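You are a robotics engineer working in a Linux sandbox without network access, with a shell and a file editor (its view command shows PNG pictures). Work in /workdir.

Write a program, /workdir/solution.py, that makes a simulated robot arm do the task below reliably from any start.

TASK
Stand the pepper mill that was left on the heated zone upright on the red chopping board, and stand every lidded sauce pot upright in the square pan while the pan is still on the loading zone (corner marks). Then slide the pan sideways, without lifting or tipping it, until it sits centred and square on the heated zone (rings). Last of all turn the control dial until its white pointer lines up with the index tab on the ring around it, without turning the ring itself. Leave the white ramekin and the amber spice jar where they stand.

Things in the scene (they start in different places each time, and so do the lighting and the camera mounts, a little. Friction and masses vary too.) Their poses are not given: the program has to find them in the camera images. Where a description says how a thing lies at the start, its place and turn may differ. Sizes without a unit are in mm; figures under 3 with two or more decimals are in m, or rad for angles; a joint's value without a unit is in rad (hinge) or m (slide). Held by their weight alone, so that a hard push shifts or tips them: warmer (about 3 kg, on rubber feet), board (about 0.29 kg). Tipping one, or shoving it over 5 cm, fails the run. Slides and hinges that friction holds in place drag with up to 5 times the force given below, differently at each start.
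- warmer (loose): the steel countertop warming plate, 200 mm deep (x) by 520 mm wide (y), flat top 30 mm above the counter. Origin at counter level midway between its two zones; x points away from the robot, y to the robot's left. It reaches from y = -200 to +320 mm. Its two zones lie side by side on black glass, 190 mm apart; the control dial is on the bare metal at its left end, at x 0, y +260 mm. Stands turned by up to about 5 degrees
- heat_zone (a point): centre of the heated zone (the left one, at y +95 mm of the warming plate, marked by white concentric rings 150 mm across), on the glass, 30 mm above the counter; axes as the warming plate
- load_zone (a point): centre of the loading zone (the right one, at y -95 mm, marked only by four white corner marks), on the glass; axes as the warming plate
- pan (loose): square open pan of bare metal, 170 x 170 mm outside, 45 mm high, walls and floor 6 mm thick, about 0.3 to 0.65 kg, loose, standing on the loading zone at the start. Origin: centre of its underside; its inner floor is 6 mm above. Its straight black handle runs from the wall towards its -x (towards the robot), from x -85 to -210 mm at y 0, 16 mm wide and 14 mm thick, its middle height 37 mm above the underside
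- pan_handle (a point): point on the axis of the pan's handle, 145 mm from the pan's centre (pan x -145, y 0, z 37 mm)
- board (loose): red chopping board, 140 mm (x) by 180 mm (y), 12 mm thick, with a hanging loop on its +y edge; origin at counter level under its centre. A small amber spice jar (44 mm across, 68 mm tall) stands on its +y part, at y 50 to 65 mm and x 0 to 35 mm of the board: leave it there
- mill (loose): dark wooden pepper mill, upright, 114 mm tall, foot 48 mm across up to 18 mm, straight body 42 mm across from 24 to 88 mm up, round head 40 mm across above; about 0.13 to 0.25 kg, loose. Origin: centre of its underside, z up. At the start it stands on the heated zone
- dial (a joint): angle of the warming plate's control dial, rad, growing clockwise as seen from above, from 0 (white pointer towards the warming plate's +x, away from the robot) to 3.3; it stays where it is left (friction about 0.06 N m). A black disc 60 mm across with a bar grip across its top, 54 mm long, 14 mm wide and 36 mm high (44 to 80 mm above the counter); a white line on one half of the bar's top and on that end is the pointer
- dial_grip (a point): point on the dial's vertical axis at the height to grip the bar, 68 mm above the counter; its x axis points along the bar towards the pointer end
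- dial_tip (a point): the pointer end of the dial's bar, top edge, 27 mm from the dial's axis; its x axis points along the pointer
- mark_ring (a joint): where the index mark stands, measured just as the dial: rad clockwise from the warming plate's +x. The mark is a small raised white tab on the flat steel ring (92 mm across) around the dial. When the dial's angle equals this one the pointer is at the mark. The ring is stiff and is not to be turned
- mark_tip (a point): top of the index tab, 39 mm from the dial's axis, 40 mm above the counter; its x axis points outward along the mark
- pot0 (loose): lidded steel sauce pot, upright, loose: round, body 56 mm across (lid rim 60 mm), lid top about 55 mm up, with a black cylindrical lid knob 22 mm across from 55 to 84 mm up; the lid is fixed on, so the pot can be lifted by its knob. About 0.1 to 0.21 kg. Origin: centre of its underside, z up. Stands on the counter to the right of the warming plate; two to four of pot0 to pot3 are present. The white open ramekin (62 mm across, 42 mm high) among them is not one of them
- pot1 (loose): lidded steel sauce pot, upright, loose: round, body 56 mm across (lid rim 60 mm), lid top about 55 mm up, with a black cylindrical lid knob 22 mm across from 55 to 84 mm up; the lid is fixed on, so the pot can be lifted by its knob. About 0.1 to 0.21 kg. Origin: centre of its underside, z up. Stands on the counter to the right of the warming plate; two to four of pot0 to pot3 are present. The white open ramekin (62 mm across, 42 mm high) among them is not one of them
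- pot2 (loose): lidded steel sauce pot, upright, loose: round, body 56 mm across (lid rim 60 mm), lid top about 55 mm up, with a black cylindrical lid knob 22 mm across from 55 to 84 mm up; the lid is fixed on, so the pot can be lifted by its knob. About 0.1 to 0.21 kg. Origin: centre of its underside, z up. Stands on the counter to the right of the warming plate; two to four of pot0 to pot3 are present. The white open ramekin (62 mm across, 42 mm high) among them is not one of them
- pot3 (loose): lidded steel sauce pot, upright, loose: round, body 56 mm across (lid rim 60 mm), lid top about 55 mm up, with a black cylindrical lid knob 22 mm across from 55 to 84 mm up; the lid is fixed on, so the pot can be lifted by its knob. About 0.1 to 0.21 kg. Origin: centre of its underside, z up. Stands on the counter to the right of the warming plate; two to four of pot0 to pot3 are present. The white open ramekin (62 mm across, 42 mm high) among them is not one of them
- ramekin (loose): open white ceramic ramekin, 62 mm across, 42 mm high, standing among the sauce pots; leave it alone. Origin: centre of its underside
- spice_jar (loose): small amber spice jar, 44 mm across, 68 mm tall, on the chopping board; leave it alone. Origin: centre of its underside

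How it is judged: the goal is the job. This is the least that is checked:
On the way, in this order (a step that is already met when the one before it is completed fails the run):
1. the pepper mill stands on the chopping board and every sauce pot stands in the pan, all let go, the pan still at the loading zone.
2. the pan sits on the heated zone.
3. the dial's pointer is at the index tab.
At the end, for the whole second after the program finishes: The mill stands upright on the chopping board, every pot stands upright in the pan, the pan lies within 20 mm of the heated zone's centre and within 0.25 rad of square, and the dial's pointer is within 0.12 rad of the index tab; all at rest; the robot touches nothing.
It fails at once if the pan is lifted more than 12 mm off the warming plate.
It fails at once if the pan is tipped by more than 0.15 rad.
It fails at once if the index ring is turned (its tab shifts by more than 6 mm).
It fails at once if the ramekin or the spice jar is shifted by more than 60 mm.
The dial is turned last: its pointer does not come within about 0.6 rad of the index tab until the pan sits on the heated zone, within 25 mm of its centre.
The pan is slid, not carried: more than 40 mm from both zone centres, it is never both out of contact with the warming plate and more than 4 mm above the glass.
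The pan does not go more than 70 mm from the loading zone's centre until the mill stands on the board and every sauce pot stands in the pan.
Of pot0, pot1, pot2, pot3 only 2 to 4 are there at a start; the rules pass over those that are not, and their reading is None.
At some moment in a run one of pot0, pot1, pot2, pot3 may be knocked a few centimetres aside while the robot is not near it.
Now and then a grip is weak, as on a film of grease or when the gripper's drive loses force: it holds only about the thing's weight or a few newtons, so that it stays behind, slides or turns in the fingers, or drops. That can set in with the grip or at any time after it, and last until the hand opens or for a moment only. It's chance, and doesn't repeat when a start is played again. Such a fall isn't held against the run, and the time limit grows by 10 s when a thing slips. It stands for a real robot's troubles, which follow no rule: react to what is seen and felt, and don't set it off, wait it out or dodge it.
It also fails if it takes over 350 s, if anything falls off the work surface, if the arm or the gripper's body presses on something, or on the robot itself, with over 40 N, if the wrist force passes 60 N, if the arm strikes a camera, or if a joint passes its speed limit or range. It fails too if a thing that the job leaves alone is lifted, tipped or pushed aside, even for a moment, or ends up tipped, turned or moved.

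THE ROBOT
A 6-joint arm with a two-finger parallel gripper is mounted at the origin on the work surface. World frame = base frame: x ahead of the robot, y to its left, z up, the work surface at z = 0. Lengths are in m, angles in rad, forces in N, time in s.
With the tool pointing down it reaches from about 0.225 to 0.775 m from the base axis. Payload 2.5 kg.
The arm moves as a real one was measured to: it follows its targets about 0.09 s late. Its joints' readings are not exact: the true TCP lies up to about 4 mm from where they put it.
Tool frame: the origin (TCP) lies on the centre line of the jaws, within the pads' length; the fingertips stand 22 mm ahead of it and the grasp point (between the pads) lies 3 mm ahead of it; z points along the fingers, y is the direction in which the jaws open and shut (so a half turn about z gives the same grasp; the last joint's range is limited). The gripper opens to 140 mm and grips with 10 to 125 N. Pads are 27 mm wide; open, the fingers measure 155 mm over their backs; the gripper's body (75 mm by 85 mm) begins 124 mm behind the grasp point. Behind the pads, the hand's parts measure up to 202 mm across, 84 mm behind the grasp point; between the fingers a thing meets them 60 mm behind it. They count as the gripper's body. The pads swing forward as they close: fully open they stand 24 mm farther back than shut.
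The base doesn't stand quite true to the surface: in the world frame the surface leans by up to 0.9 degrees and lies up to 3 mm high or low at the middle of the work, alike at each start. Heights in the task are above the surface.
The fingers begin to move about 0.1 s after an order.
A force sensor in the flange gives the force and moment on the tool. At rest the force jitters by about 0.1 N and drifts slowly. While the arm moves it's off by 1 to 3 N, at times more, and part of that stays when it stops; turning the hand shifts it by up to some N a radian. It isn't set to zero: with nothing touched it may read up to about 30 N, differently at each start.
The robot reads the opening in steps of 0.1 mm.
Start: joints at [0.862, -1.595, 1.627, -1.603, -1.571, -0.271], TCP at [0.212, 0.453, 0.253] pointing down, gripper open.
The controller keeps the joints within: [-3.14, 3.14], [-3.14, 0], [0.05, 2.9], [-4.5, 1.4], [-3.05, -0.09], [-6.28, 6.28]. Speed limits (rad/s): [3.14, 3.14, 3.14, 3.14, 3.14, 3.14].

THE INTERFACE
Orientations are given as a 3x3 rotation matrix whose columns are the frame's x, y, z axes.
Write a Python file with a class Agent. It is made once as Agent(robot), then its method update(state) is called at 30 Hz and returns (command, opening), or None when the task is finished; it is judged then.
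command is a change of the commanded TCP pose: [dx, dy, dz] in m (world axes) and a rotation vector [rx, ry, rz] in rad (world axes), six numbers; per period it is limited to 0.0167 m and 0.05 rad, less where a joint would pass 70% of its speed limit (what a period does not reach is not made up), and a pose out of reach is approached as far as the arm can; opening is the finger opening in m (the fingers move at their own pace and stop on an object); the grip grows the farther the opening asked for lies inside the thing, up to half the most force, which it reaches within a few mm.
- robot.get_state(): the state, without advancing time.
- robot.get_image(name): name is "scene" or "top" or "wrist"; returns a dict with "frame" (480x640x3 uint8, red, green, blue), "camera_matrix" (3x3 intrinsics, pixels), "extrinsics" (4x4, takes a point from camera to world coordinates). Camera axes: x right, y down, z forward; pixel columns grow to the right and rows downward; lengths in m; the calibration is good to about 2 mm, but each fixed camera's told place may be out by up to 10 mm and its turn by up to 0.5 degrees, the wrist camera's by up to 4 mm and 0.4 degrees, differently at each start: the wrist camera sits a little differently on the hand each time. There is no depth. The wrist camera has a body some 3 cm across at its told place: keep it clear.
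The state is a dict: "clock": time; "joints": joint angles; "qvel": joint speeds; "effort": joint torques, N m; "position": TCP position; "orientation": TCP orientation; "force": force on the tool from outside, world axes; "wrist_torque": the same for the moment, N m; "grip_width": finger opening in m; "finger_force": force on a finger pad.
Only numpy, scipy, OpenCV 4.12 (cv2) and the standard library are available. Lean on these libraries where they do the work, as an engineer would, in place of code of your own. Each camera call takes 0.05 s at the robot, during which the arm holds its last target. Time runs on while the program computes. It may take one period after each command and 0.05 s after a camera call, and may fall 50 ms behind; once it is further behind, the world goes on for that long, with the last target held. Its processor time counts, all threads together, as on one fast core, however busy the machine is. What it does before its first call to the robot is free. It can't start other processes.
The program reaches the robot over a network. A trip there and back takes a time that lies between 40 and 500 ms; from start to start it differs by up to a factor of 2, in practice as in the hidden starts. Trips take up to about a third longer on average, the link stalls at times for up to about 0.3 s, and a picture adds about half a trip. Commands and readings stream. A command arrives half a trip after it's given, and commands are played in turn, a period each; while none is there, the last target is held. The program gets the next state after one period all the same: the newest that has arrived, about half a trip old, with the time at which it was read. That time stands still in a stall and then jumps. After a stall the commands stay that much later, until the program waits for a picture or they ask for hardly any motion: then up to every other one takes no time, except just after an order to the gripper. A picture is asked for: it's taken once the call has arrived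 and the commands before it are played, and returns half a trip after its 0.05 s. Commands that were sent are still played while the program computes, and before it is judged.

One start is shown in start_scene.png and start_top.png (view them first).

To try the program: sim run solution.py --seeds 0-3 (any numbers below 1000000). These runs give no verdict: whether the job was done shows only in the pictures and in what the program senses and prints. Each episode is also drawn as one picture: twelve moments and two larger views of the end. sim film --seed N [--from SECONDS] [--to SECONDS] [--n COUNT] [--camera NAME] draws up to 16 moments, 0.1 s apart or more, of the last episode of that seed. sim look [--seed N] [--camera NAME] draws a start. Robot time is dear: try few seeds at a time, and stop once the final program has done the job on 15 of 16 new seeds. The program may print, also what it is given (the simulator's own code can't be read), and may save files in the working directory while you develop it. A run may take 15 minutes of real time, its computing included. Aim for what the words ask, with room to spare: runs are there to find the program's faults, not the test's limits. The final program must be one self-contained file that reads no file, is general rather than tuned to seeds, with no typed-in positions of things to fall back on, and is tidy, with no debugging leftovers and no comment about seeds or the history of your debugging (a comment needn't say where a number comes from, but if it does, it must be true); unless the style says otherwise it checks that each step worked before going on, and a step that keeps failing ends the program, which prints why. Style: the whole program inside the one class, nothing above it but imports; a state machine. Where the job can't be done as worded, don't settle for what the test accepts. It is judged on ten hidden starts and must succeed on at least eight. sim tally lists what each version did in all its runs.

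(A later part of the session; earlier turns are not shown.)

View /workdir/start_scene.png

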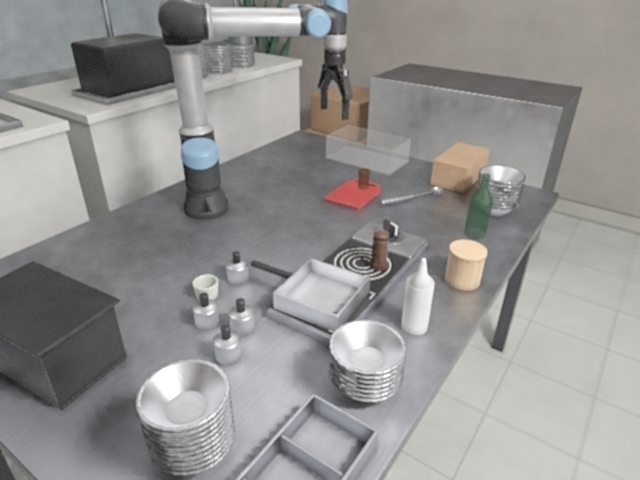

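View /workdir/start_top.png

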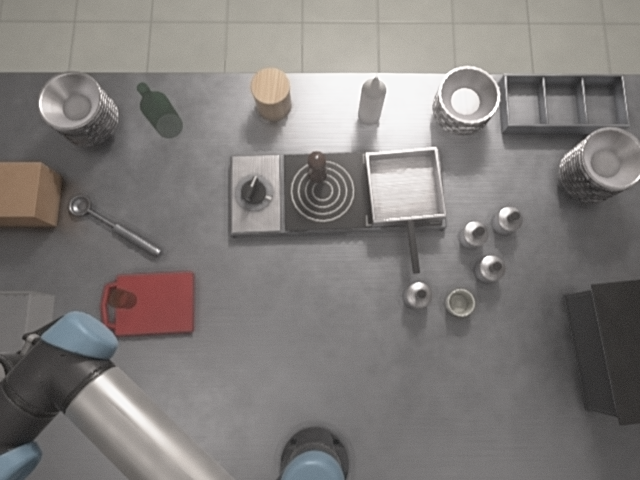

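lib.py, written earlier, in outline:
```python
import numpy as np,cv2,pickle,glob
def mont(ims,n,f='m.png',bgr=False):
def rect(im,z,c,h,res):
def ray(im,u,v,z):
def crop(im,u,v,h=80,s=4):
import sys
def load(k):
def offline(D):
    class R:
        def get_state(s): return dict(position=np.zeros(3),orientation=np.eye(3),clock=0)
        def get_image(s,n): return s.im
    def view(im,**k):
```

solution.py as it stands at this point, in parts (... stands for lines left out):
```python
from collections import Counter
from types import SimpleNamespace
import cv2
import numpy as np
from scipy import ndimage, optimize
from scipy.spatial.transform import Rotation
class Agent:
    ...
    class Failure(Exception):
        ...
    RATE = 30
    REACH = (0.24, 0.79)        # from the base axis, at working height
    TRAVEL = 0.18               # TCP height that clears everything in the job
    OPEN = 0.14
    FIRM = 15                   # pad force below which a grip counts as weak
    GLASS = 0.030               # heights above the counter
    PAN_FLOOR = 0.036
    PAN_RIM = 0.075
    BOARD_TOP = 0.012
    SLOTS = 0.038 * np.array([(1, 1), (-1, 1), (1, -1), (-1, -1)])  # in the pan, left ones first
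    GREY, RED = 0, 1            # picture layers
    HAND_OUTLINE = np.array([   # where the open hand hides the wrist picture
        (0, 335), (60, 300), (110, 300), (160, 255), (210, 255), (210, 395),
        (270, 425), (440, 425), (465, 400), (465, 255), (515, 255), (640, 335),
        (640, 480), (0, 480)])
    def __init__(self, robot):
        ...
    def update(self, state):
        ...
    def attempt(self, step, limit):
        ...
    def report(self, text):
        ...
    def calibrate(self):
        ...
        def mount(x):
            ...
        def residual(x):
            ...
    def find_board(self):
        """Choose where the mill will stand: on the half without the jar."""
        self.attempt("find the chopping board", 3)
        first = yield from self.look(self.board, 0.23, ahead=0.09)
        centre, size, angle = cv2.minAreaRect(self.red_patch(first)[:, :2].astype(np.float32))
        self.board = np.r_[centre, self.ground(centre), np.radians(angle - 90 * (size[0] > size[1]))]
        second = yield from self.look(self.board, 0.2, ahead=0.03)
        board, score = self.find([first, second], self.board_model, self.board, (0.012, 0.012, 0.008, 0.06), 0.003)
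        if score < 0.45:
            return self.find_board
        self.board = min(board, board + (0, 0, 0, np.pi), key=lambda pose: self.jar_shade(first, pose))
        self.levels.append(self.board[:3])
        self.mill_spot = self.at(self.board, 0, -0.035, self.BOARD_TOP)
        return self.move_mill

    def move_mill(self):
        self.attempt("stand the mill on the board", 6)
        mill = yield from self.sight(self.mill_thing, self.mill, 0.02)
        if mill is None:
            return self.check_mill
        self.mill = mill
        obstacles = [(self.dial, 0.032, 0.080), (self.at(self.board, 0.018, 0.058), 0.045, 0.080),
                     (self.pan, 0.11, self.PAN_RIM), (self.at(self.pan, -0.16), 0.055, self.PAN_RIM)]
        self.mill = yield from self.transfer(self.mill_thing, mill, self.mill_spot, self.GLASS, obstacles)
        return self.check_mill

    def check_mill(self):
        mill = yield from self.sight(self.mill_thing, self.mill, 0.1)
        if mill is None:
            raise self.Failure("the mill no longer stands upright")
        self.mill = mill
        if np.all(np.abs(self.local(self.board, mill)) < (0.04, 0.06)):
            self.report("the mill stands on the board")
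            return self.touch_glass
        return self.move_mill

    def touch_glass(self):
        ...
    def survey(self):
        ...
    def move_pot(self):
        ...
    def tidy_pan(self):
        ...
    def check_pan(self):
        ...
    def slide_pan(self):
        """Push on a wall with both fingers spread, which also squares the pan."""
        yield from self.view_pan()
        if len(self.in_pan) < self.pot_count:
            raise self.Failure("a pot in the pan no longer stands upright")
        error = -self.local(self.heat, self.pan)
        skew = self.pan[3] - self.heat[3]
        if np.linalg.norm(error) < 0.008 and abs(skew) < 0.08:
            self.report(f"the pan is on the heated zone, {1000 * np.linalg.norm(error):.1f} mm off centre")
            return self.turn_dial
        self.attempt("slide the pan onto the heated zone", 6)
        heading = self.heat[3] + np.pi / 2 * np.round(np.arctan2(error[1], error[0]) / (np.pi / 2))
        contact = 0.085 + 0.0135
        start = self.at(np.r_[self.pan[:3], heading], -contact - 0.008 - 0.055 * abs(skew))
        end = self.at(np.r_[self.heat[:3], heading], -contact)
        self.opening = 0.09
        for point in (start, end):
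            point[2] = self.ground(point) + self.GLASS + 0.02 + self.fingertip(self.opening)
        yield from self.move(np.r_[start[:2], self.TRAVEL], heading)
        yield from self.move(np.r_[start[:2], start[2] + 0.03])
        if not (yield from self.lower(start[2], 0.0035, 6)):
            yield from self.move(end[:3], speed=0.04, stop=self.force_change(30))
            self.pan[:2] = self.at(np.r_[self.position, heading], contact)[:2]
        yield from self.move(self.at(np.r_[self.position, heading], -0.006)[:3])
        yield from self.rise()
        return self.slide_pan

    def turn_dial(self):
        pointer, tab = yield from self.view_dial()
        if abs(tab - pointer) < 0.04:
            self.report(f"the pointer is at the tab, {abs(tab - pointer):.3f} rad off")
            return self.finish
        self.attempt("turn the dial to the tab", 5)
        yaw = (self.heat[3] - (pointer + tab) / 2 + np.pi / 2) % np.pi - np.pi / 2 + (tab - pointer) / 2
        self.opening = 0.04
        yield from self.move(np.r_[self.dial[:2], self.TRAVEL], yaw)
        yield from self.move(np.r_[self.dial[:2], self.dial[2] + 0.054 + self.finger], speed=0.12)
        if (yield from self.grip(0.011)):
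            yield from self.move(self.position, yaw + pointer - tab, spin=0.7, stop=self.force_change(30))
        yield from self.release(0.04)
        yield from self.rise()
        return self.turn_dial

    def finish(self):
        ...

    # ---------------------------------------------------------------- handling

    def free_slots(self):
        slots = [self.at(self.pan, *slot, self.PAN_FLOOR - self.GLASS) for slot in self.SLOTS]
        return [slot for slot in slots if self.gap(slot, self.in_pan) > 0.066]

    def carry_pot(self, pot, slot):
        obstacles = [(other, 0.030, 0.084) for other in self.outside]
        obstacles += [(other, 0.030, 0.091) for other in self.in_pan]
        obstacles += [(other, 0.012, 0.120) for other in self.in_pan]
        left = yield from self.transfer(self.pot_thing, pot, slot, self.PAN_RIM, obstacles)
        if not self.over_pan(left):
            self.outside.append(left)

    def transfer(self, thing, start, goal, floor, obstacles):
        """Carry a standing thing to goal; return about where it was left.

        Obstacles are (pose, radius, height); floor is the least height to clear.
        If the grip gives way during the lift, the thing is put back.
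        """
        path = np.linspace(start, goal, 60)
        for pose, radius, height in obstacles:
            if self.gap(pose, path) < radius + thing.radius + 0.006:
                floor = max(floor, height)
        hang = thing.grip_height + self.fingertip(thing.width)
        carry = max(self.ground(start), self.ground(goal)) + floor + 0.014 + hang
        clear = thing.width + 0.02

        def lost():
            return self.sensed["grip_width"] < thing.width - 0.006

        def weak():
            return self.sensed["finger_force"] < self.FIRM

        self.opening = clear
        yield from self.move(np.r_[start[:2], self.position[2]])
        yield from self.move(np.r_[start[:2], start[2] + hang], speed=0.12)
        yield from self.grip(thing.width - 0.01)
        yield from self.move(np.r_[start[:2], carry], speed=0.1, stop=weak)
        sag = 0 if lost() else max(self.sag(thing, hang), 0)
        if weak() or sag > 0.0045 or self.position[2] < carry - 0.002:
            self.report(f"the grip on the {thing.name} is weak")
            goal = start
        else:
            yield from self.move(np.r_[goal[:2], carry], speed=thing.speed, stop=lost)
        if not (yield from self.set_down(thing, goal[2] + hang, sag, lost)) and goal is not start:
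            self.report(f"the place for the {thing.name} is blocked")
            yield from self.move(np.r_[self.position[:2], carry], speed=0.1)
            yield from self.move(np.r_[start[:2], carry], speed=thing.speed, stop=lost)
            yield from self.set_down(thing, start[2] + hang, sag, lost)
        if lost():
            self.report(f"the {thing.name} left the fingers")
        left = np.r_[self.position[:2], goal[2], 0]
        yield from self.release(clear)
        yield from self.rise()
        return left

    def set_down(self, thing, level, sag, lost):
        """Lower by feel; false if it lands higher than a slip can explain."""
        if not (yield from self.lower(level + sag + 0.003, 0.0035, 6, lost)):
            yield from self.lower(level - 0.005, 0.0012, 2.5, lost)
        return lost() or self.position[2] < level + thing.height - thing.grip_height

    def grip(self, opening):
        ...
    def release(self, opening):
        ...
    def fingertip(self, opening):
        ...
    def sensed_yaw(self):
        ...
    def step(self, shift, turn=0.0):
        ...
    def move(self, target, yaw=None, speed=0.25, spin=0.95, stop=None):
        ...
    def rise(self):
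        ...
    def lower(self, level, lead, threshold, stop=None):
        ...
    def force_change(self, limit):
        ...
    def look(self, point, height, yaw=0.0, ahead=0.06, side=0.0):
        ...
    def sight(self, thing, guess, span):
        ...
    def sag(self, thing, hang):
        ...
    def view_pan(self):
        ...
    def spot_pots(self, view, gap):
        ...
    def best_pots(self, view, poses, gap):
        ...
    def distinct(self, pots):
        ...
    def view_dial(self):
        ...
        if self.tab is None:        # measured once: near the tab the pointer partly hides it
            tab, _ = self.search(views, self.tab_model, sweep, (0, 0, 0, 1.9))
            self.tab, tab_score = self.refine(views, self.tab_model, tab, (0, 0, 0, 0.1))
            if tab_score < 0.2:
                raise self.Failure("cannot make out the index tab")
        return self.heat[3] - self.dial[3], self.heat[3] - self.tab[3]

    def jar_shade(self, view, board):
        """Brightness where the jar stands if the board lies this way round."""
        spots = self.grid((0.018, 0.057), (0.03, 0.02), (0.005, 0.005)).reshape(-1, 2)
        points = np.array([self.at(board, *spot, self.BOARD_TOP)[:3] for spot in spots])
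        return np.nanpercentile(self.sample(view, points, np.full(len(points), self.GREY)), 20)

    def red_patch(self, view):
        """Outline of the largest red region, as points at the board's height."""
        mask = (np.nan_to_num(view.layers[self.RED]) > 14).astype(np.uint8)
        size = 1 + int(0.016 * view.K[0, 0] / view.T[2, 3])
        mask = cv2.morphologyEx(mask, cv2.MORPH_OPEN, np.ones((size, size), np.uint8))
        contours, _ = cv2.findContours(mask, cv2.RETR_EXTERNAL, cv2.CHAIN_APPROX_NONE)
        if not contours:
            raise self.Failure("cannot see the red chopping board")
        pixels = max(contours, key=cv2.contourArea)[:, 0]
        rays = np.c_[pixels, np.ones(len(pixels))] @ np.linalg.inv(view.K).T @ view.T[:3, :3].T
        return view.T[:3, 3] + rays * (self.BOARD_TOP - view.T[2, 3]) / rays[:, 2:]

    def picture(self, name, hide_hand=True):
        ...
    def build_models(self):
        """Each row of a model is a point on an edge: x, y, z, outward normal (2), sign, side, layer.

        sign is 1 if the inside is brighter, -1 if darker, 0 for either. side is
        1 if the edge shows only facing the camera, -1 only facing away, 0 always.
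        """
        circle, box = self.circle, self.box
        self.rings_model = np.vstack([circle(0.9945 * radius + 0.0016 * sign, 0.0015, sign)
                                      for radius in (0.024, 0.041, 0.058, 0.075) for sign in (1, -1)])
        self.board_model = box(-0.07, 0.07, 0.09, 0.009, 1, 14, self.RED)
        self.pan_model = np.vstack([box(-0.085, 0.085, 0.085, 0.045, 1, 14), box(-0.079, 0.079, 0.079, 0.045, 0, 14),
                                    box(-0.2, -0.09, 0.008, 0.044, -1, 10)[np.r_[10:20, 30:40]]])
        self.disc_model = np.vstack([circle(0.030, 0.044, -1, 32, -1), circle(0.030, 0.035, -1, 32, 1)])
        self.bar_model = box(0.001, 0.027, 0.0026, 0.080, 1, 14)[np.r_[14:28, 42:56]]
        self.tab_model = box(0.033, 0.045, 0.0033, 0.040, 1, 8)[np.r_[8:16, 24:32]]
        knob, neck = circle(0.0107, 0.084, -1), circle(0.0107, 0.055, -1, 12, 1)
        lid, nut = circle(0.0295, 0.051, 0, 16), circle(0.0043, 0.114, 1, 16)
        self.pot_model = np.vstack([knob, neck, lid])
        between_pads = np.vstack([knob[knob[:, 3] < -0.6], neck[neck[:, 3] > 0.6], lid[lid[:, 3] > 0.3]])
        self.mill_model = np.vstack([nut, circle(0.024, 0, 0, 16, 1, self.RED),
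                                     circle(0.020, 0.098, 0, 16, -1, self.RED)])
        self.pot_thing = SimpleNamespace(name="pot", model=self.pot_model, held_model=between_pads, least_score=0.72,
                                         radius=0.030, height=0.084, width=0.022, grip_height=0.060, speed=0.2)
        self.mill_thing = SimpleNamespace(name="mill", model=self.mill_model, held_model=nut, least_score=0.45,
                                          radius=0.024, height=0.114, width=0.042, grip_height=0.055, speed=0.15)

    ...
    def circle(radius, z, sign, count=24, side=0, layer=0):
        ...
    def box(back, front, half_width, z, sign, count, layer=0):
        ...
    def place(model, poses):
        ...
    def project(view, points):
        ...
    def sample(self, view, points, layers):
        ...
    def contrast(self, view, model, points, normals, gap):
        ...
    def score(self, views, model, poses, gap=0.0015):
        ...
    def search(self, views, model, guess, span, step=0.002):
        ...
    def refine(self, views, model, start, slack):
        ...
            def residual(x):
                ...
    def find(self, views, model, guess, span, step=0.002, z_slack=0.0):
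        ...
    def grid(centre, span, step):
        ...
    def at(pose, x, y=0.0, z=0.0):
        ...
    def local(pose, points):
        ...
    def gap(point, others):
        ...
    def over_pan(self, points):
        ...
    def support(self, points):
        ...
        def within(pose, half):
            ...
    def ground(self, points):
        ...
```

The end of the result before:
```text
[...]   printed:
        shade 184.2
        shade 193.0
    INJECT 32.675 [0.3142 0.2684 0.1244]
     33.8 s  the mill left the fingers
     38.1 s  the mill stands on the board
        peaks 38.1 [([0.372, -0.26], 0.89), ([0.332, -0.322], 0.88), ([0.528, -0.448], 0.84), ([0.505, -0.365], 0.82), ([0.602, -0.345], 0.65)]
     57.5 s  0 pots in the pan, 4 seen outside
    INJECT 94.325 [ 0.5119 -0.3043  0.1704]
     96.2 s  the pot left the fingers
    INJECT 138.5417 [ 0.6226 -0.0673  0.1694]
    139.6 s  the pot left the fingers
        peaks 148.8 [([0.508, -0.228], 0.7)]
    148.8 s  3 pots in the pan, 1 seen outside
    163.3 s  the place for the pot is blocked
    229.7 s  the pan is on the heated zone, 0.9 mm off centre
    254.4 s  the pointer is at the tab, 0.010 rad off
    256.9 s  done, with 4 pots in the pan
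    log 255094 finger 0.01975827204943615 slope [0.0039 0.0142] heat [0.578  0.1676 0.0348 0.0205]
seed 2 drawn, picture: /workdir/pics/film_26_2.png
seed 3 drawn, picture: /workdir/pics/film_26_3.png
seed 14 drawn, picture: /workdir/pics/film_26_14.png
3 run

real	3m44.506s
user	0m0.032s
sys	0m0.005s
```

```bash
cd /workdir; python3 -c "
from lib import *
o=[]
D=load(260283);a,view=offline(D);o+=[drawn(a,view,i) for i in D['log'][-3:]];print(D['vars'])
for k,t0 in ((242530,128),(255094,139)):
  D=load(k);a,view=offline(D);L=[i for i in D['log'] if i['t']>t0]
  for i in L[:9]: print(k,i['t'],[(f[0],f[2],round(f[3],2)) for f in i['fits']])
  o+=[drawn(a,view,L[i]) for i in (0,2,4)]
  T=D['trace'];t=T[np.argmax(T[:,6]),0];print(T[(T[:,0]>t-.6)&(T[:,0]<t+.5)][::3][:,[0,1,2,3,4,5,6,7,8,11]].round(4))
mont(o,3)
"
```

View /workdir/m.png

```text
{'mount': array([[ 1.    , -0.0016,  0.0098, -0.0044],
       [ 0.0016,  1.    ,  0.0012, -0.0012],
       [-0.0098, -0.0012,  1.    , -0.0002],
       [ 0.    ,  0.    ,  0.    ,  1.    ]]), 'finger': 0.022, 'levels': [array([0.6588, 0.017 , 0.0011]), array([0.3454, 0.3568, 0.0023])], 'heat': array([0.6588, 0.017 , 0.0311, 0.0652]), 'dial': array([0.648 , 0.1813, 0.0047, 0.    ]), 'pan': array([ 0.6711, -0.1726,  0.0311,  0.0652]), 'board': array([0.3454, 0.3568, 0.0023, 0.0489]), 'mill': array([0.3471, 0.3218, 0.0143, 0.    ]), 'in_pan': []}
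242530 131.0833 [('pan_model', array([ 0.5358, -0.1875,  0.0272, -0.0059]), np.float64(0.94)), ('peak', array([ 0.574 , -0.1478,  0.0332, -0.0059]), np.float64(0.89)), ('peak', array([ 0.5777, -0.2038,  0.0332, -0.0059]), np.float64(0.83)), ('peak', array([ 0.498 , -0.1493,  0.0332, -0.0059]), np.float64(0.81))]
242530 133.925 []
242530 135.35 [('pot_model', array([ 0.4657, -0.4641, -0.0087,  0.    ]), np.float64(0.86))]
242530 140.725 []
242530 164.6833 [('pan_model', array([ 0.5358, -0.1875,  0.0272, -0.0055]), np.float64(0.94)), ('peak', array([ 0.574 , -0.1477,  0.0332, -0.0055]), np.float64(0.89)), ('peak', array([ 0.498 , -0.1473,  0.0332, -0.0055]), np.float64(0.83)), ('peak', array([ 0.5777, -0.2037,  0.0332, -0.0055]), np.float64(0.82))]
242530 167.45 []
242530 168.875 [('pot_model', array([ 0.4658, -0.464 , -0.009 ,  0.    ]), np.float64(0.86))]
242530 173.775 []
242530 186.9167 [('pan_model', array([ 0.5358, -0.1875,  0.0271, -0.0055]), np.float64(0.94)), ('peak', array([ 0.5741, -0.1477,  0.0331, -0.0055]), np.float64(0.9)), ('peak', array([ 0.4976, -0.2233,  0.0331, -0.0055]), np.float64(0.84)), ('peak', array([ 0.5778, -0.2037,  0.0331, -0.0055]), np.float64(0.83)), ('peak', array([ 0.4981, -0.1493,  0.0331, -0.0055]), np.float64(0.83))]
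[[ 35.9083   0.3183   0.3184   0.1216  -1.1189  -6.0718   0.9873   0.0368  60.9958   0.1197]
 [ 36.0167   0.3183   0.3184   0.1216  -1.0324  -6.13     1.011    0.0368  60.9956   0.1184]
 [ 36.1167   0.3183   0.3184   0.1216  -1.0158  -6.1205   1.1991   0.0368  60.9962   0.1181]
 [ 36.2167   0.3186   0.3184   0.1214  -1.3567  -8.2893  10.3202   0.0368  61.8126   0.118 ]
 [ 36.3167   0.3193   0.3185   0.121   -3.7357 -11.7658  27.5197   0.0368  63.4031   0.1214]
 [ 36.4      0.3198   0.3185   0.1208  -6.1889 -14.3944  37.3694   0.0368  64.4109   0.1214]
 [ 36.5167   0.3199   0.3185   0.1208  -6.5496 -14.7037  37.9631   0.0368  64.4957   0.1214]
 [ 36.6167   0.3186   0.3185   0.1216  -1.7997  -5.0507  -2.567    0.0368  61.1968   0.1214]
 [ 36.7167   0.3178   0.3186   0.1215  -1.1681  -2.5916  -6.9041   0.0529   0.       0.1214]
 [ 36.7917   0.3178   0.3186   0.1214  -0.9084  -2.4587  -7.0902   0.0619   0.       0.1222]
 [ 36.9      0.3177   0.3186   0.1214  -1.1871  -2.5973  -7.11     0.062    0.       0.133 ]]
255094 142.3417 [('pan_model', array([ 0.5842, -0.0289,  0.0317,  0.0214]), np.float64(0.92)), ('peak', array([ 0.6245, -0.044 ,  0.0377,  0.0214]), np.float64(0.89)), ('peak', array([0.5453, 0.0103, 0.0377, 0.0214]), np.float64(0.86)), ('peak', array([0.6213, 0.0139, 0.0377, 0.0214]), np.float64(0.86))]
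255094 145.9167 [('peak', array([ 0.515 , -0.2225, -0.0018,  0.    ]), np.float64(0.88))]
255094 148.75 [('peak', array([ 0.5075, -0.2275, -0.0019,  0.    ]), np.float64(0.7))]
255094 151.725 []
255094 153.3917 [('pot_model', array([ 0.515 , -0.2207, -0.002 ,  0.    ]), np.float64(0.88))]
255094 158.8 []
255094 182.7333 [('pan_model', array([ 0.5842, -0.0288,  0.0316,  0.0214]), np.float64(0.92)), ('peak', array([ 0.6245, -0.044 ,  0.0376,  0.0214]), np.float64(0.89)), ('peak', array([0.5453, 0.0104, 0.0376, 0.0214]), np.float64(0.88)), ('peak', array([0.6213, 0.014 , 0.0376, 0.0214]), np.float64(0.87))]
255094 185.1917 []
255094 186.85 [('pot_model', array([ 0.5151, -0.2204, -0.0023,  0.    ]), np.float64(0.87))]
[[163.1      0.522   -0.0876   0.1547   2.8527  -0.5574   2.6049   0.0185  61.4124   0.1513]
 [163.2667   0.5225  -0.0878   0.1543   2.701   -0.0335  11.9666   0.0186  62.3445   0.1545]
 [163.3833   0.5228  -0.0878   0.154    0.8146   2.2788  23.6521   0.0186  63.3605   0.159 ]
 [163.3833   0.5228  -0.0878   0.154    0.8146   2.2788  23.6521   0.0186  63.3605   0.1664]
 [163.5583   0.5232  -0.0878   0.1537  -1.308    4.6705  33.5865   0.0186  64.3447   0.1686]
 [163.6833   0.5233  -0.0877   0.1537  -1.5174   4.7467  34.255    0.0186  64.3942   0.1686]
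 [163.775    0.5223  -0.0877   0.1548   2.3207  -0.5904  -0.1214   0.0185  61.2204   0.1686]
 [163.7917   0.5221  -0.0876   0.1551   2.9746  -1.0097  -2.0458   0.0185  61.07     0.1686]
 [163.9833   0.522   -0.0876   0.166    3.0471  -0.7769  -0.5937   0.0185  61.0877   0.1686]
 [164.075    0.5221  -0.0877   0.1683   3.3657  -0.6732  -1.578    0.0185  61.0909   0.1686]]
```

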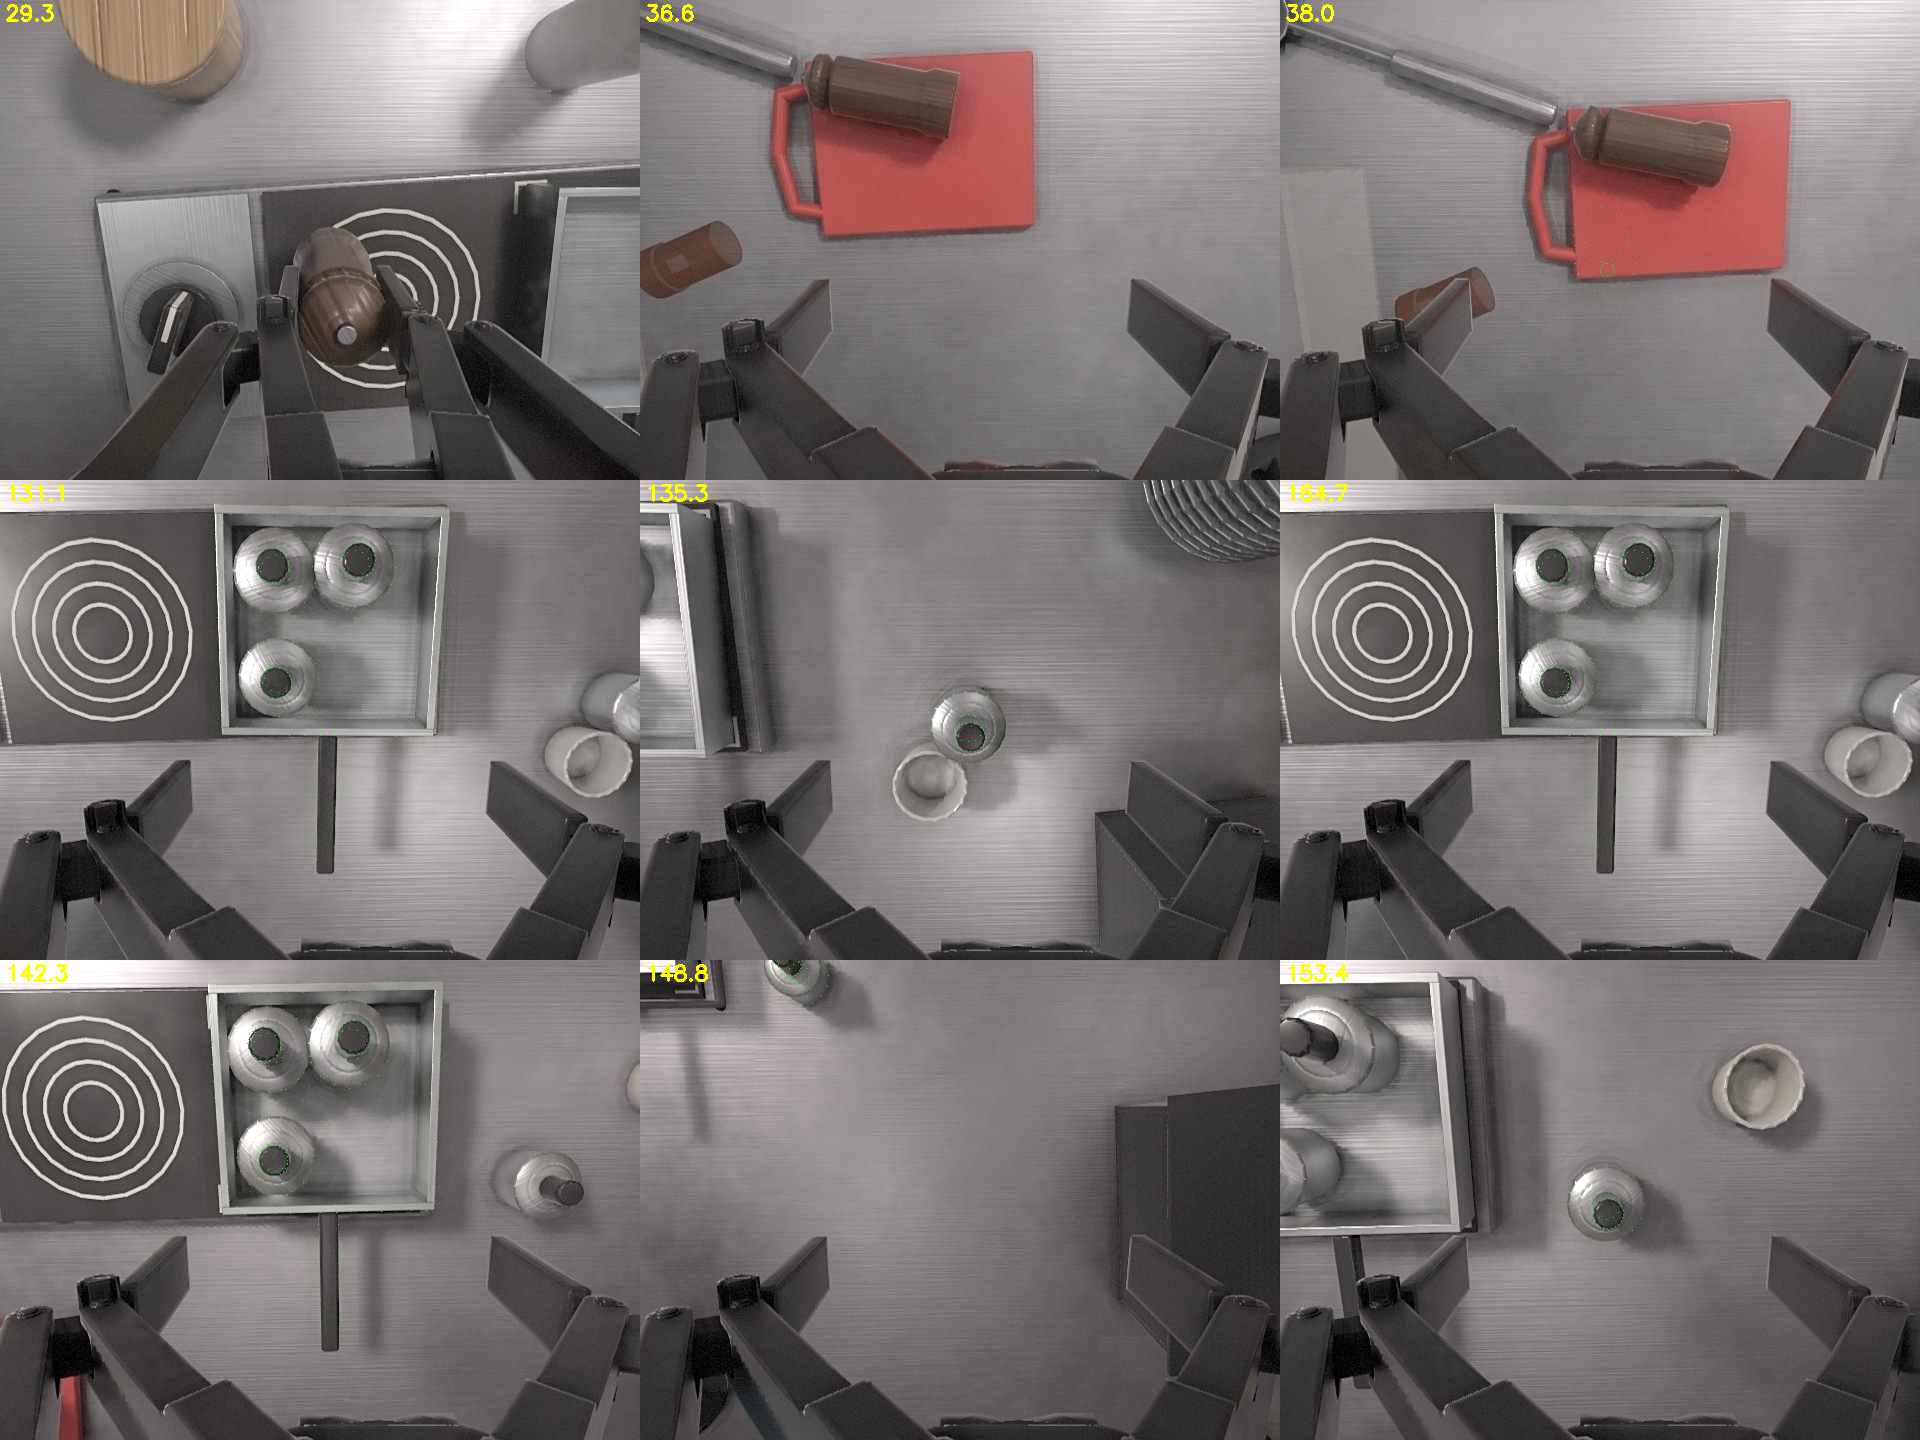

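```bash
cd /workdir; python3 - <<'E'
s=open('solution.py').read()
def rep(a,b,n=1):
    global s
    assert s.count(a)==n,(a,s.count(a)); s=s.replace(a,b)
def block(a,b,new):
    global s
    i=s.index(a);j=s.index(b,i); s=s[:i]+new+s[j:]
rep("self.board = min(board, board + (0, 0, 0, np.pi), key=lambda pose: self.jar_shade(first, pose))","self.board = max(board, board + (0, 0, 0, np.pi), key=lambda pose: self.loop_redness(first, pose))")
block("    def jar_shade","    def red_patch",'''    def loop_redness(self, view, board):
        """How red it is where the hanging loop would be if the board lay this way round."""
        spots = self.grid((0, 0.115), (0.04, 0.014), (0.004, 0.002)).reshape(-1, 2)
        points = np.array([self.at(board, *spot, self.BOARD_TOP / 2)[:3] for spot in spots])
        return np.percentile(np.nan_to_num(self.sample(view, points, np.full(len(points), self.RED))), 85)

''')
rep("on the half without the jar.","on the half away from the loop and the jar.")
block("    def move_mill","    def check_mill",'''    def move_mill(self):
        """Carry the mill low: off the plate's front edge, clear of pan and dial, then to the board."""
        self.attempt("stand the mill on the board", 6)
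        mill = yield from self.sight(self.mill_thing, self.mill, 0.02)
        if mill is not None:
            route = [mill, self.mill_spot]
            if self.local(self.heat, mill)[0] > -0.12:
                route.insert(1, self.at(self.heat, -0.135, 0.02))
            height = max(point[2] for point in route)
            route = [np.r_[point[:2], height] for point in route[:-1]] + [self.mill_spot[:3]]
            self.mill = yield from self.transfer(self.mill_thing, mill, route, self.mill_spot)
        return self.check_mill

''')
block("        left = yield from self.transfer(self.pot_thing","        if not self.over_pan(left)",'''        path = np.linspace(pot, slot, 60)
        height = max([self.PAN_RIM] + [top for other, radius, top in obstacles
                                       if self.gap(other, path) < radius + 0.036])
        height += self.ground(path).max()
        route = [np.r_[point[:2], height] for point in (pot, slot)]
        left = yield from self.transfer(self.pot_thing, pot, route, slot)
''')
rep('''    def carry_pot(self, pot, slot):
''','''    def carry_pot(self, pot, slot):
        """Carry a pot straight to the slot, just over the rim and any lid or knob in the way."""
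''')
block("    def transfer(self","        clear = thing",'''    def transfer(self, thing, start, route, goal):
        """Carry a standing thing from start to goal; return about where it was left.

        Its underside passes a little above the points of the route. If the
        grip gives way during the lift, the thing is put back.
        """
        hang = thing.grip_height + self.fingertip(thing.width)
        route = np.array(route) + (0, 0, hang + 0.014)
''')
block("        self.opening = clear","        if lost():\n",'''        def follow(points):
            for point in points:
                if not lost():
                    yield from self.move(point, speed=thing.speed, stop=lost)

        self.opening = clear
        yield from self.move(np.r_[start[:2], self.position[2]])
        yield from self.move(np.r_[start[:2], start[2] + hang], speed=0.12)
        yield from self.grip(thing.width - 0.01)
        yield from self.move(route[0], speed=0.1, stop=weak)
        sag = 0 if lost() else max(self.sag(thing, hang), 0)
        if weak() or sag > 0.0045 or self.position[2] < route[0, 2] - 0.002:
            self.report(f"the grip on the {thing.name} is weak")
            yield from self.set_down(thing, start[2] + hang, sag, lost)
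        else:
            yield from follow(route[1:])
            if not (yield from self.set_down(thing, goal[2] + hang, sag, lost)):
                self.report(f"the place for the {thing.name} is blocked")
                yield from follow(route[::-1])
                yield from self.set_down(thing, start[2] + hang, sag, lost)
''')
rep("left = np.r_[self.position[:2], goal[2], 0]","left = np.r_[self.position[:2], self.support(self.position), 0]")
rep("level + sag + 0.003, 0.0035,","level + sag + 0.003, 0.003,")
rep("self.lower(start[2], 0.0035, 6)","self.lower(start[2], 0.003, 6)")
rep("radius=0.030, height","height");rep("radius=0.024, height","height")
open('solution.py','w').write(s)
E
sed -i 's/jar_shade/loop_redness/g; s/print(.    shade.,round(float(r),1))/(4<r<15) and print("    LOOP",r)/' devtail.txt
python3 -c "
from lib import *
for f in sorted(glob.glob('d/r_*.pkl')):
    try: D=load(f[4:-4])
    except Exception: continue
    a,view=offline(D); L=D['log']; i=next(i for i,x in enumerate(L) if any(f[0]=='board_model' for f in x['fits'])); v=view(L[i-1])
    print([round(float(a.loop_redness(v,a.board+(0,0,0,k*np.pi))),1) for k in (0,1)],end=' ')
"
cat > inject.txt <<'E'
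_B=Agent
class Agent(_B):
    def __init__(s,r):
        super().__init__(r); s.n=0; s.plan=None; s.open_for=0; s.dn=0; s.sn=0
    def transfer(s,thing,start,route,goal):
        s.n+=1; s.start=start; s.plan=0.2 if s.n==1 else None
        if thing is s.pot_thing and not s.dn:
            s.dn=1; goal=s.at(s.pan,0.005,0.004,0.006); route[-1][:2]=goal[:2]
        r=yield from super().transfer(thing,start,route,goal); s.plan=None; return r
    def slide_pan(s):
        s.sn+=1; h=s.heat.copy()
        if s.sn==1: s.heat=s.at(h,0.014 if h[0]<0.6 else -0.014)
        r=yield from super().slide_pan(); s.heat=h; print('pan',s.local(h,s.pan)); return r
    def grip(s,o):
        r=yield from super().grip(o+0.012*(o==0.011 and s.tries['turn the dial to the tab']==1)); return r
    def update(s,st):
        r=super().update(st)
        if r is None: return r
        if s.plan and st['finger_force']>20 and s.gap(s.position,[s.start])>s.plan:
            s.open_for=20; s.plan=None; print('INJECT',st['clock'],s.position)
        if s.open_for: s.open_for-=1; return r[0],s.opening+0.016
        return r
E
cat solution.py devtail.txt inject.txt > dev.py; time sim run dev.py --seeds 9,11 | cut -c1-190
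```

```text
[22.6, 0.3] [21.6, 1.3] [22.6, 1.6] [20.9, 0.9] [22.4, 1.8] [20.7, 1.3] [12.1, 0.7] [19.1, 0.2] [21.3, 1.5] [19.7, 1.2] [21.8, 0.2] [12.6, 0.3] [23.1, 1.7] [22.0, 0.5] seed 9: stopped at 32.16 s: the force at the wrist passed 60 N (32.16 s, 1.18 s of it while the program computed)
  peaks (forces smoothed over 0.04 s; joint_speed as a share of its limit): {'wrist_N': 60.37, 'joint_speed': 0.36}
  printed:
       15.1 mill_model [0.5124 0.0581 0.0314 0.    ] 0.69
        LOOP 12.423054
    INJECT 30.9083 [0.3888 0.2164 0.1128]
seed 11: ran (219.76 s, 4.08 s of it while the program computed)
  peaks (forces smoothed over 0.04 s; joint_speed as a share of its limit): {'wrist_N': 50.32, 'joint_speed': 0.36}
  printed:
    INJECT 30.3083 [0.4895 0.0843 0.116 ]
     33.1 s  the mill left the fingers
     51.0 s  the mill stands on the board
        peaks 51.0 [([0.37, -0.283], 0.89), ([0.492, -0.392], 0.85), ([0.53, -0.47], 0.84), ([0.635, -0.405], 0.63), ([0.51, -0.21], 0.59)]
     65.7 s  0 pots in the pan, 3 seen outside
    151.2 s  3 pots in the pan, 0 seen outside
    pan [-0.014  0.   ]
    pan [ 0. -0.]
    184.0 s  the pan is on the heated zone, 0.6 mm off centre
    pan [-0.0004  0.0004]
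    215.8 s  the pointer is at the tab, 0.018 rad off
    217.9 s  done, with 3 pots in the pan
    log 234442 finger 0.02422726146493744 slope [0.0037 0.0124] heat [ 0.6361  0.0051  0.0285 -0.0699]
seed 9 drawn, picture: /workdir/pics/film_28_9.png
seed 11 drawn, picture: /workdir/pics/film_28_11.png
2 run

real	3m16.226s
user	0m0.032s
sys	0m0.005s
```

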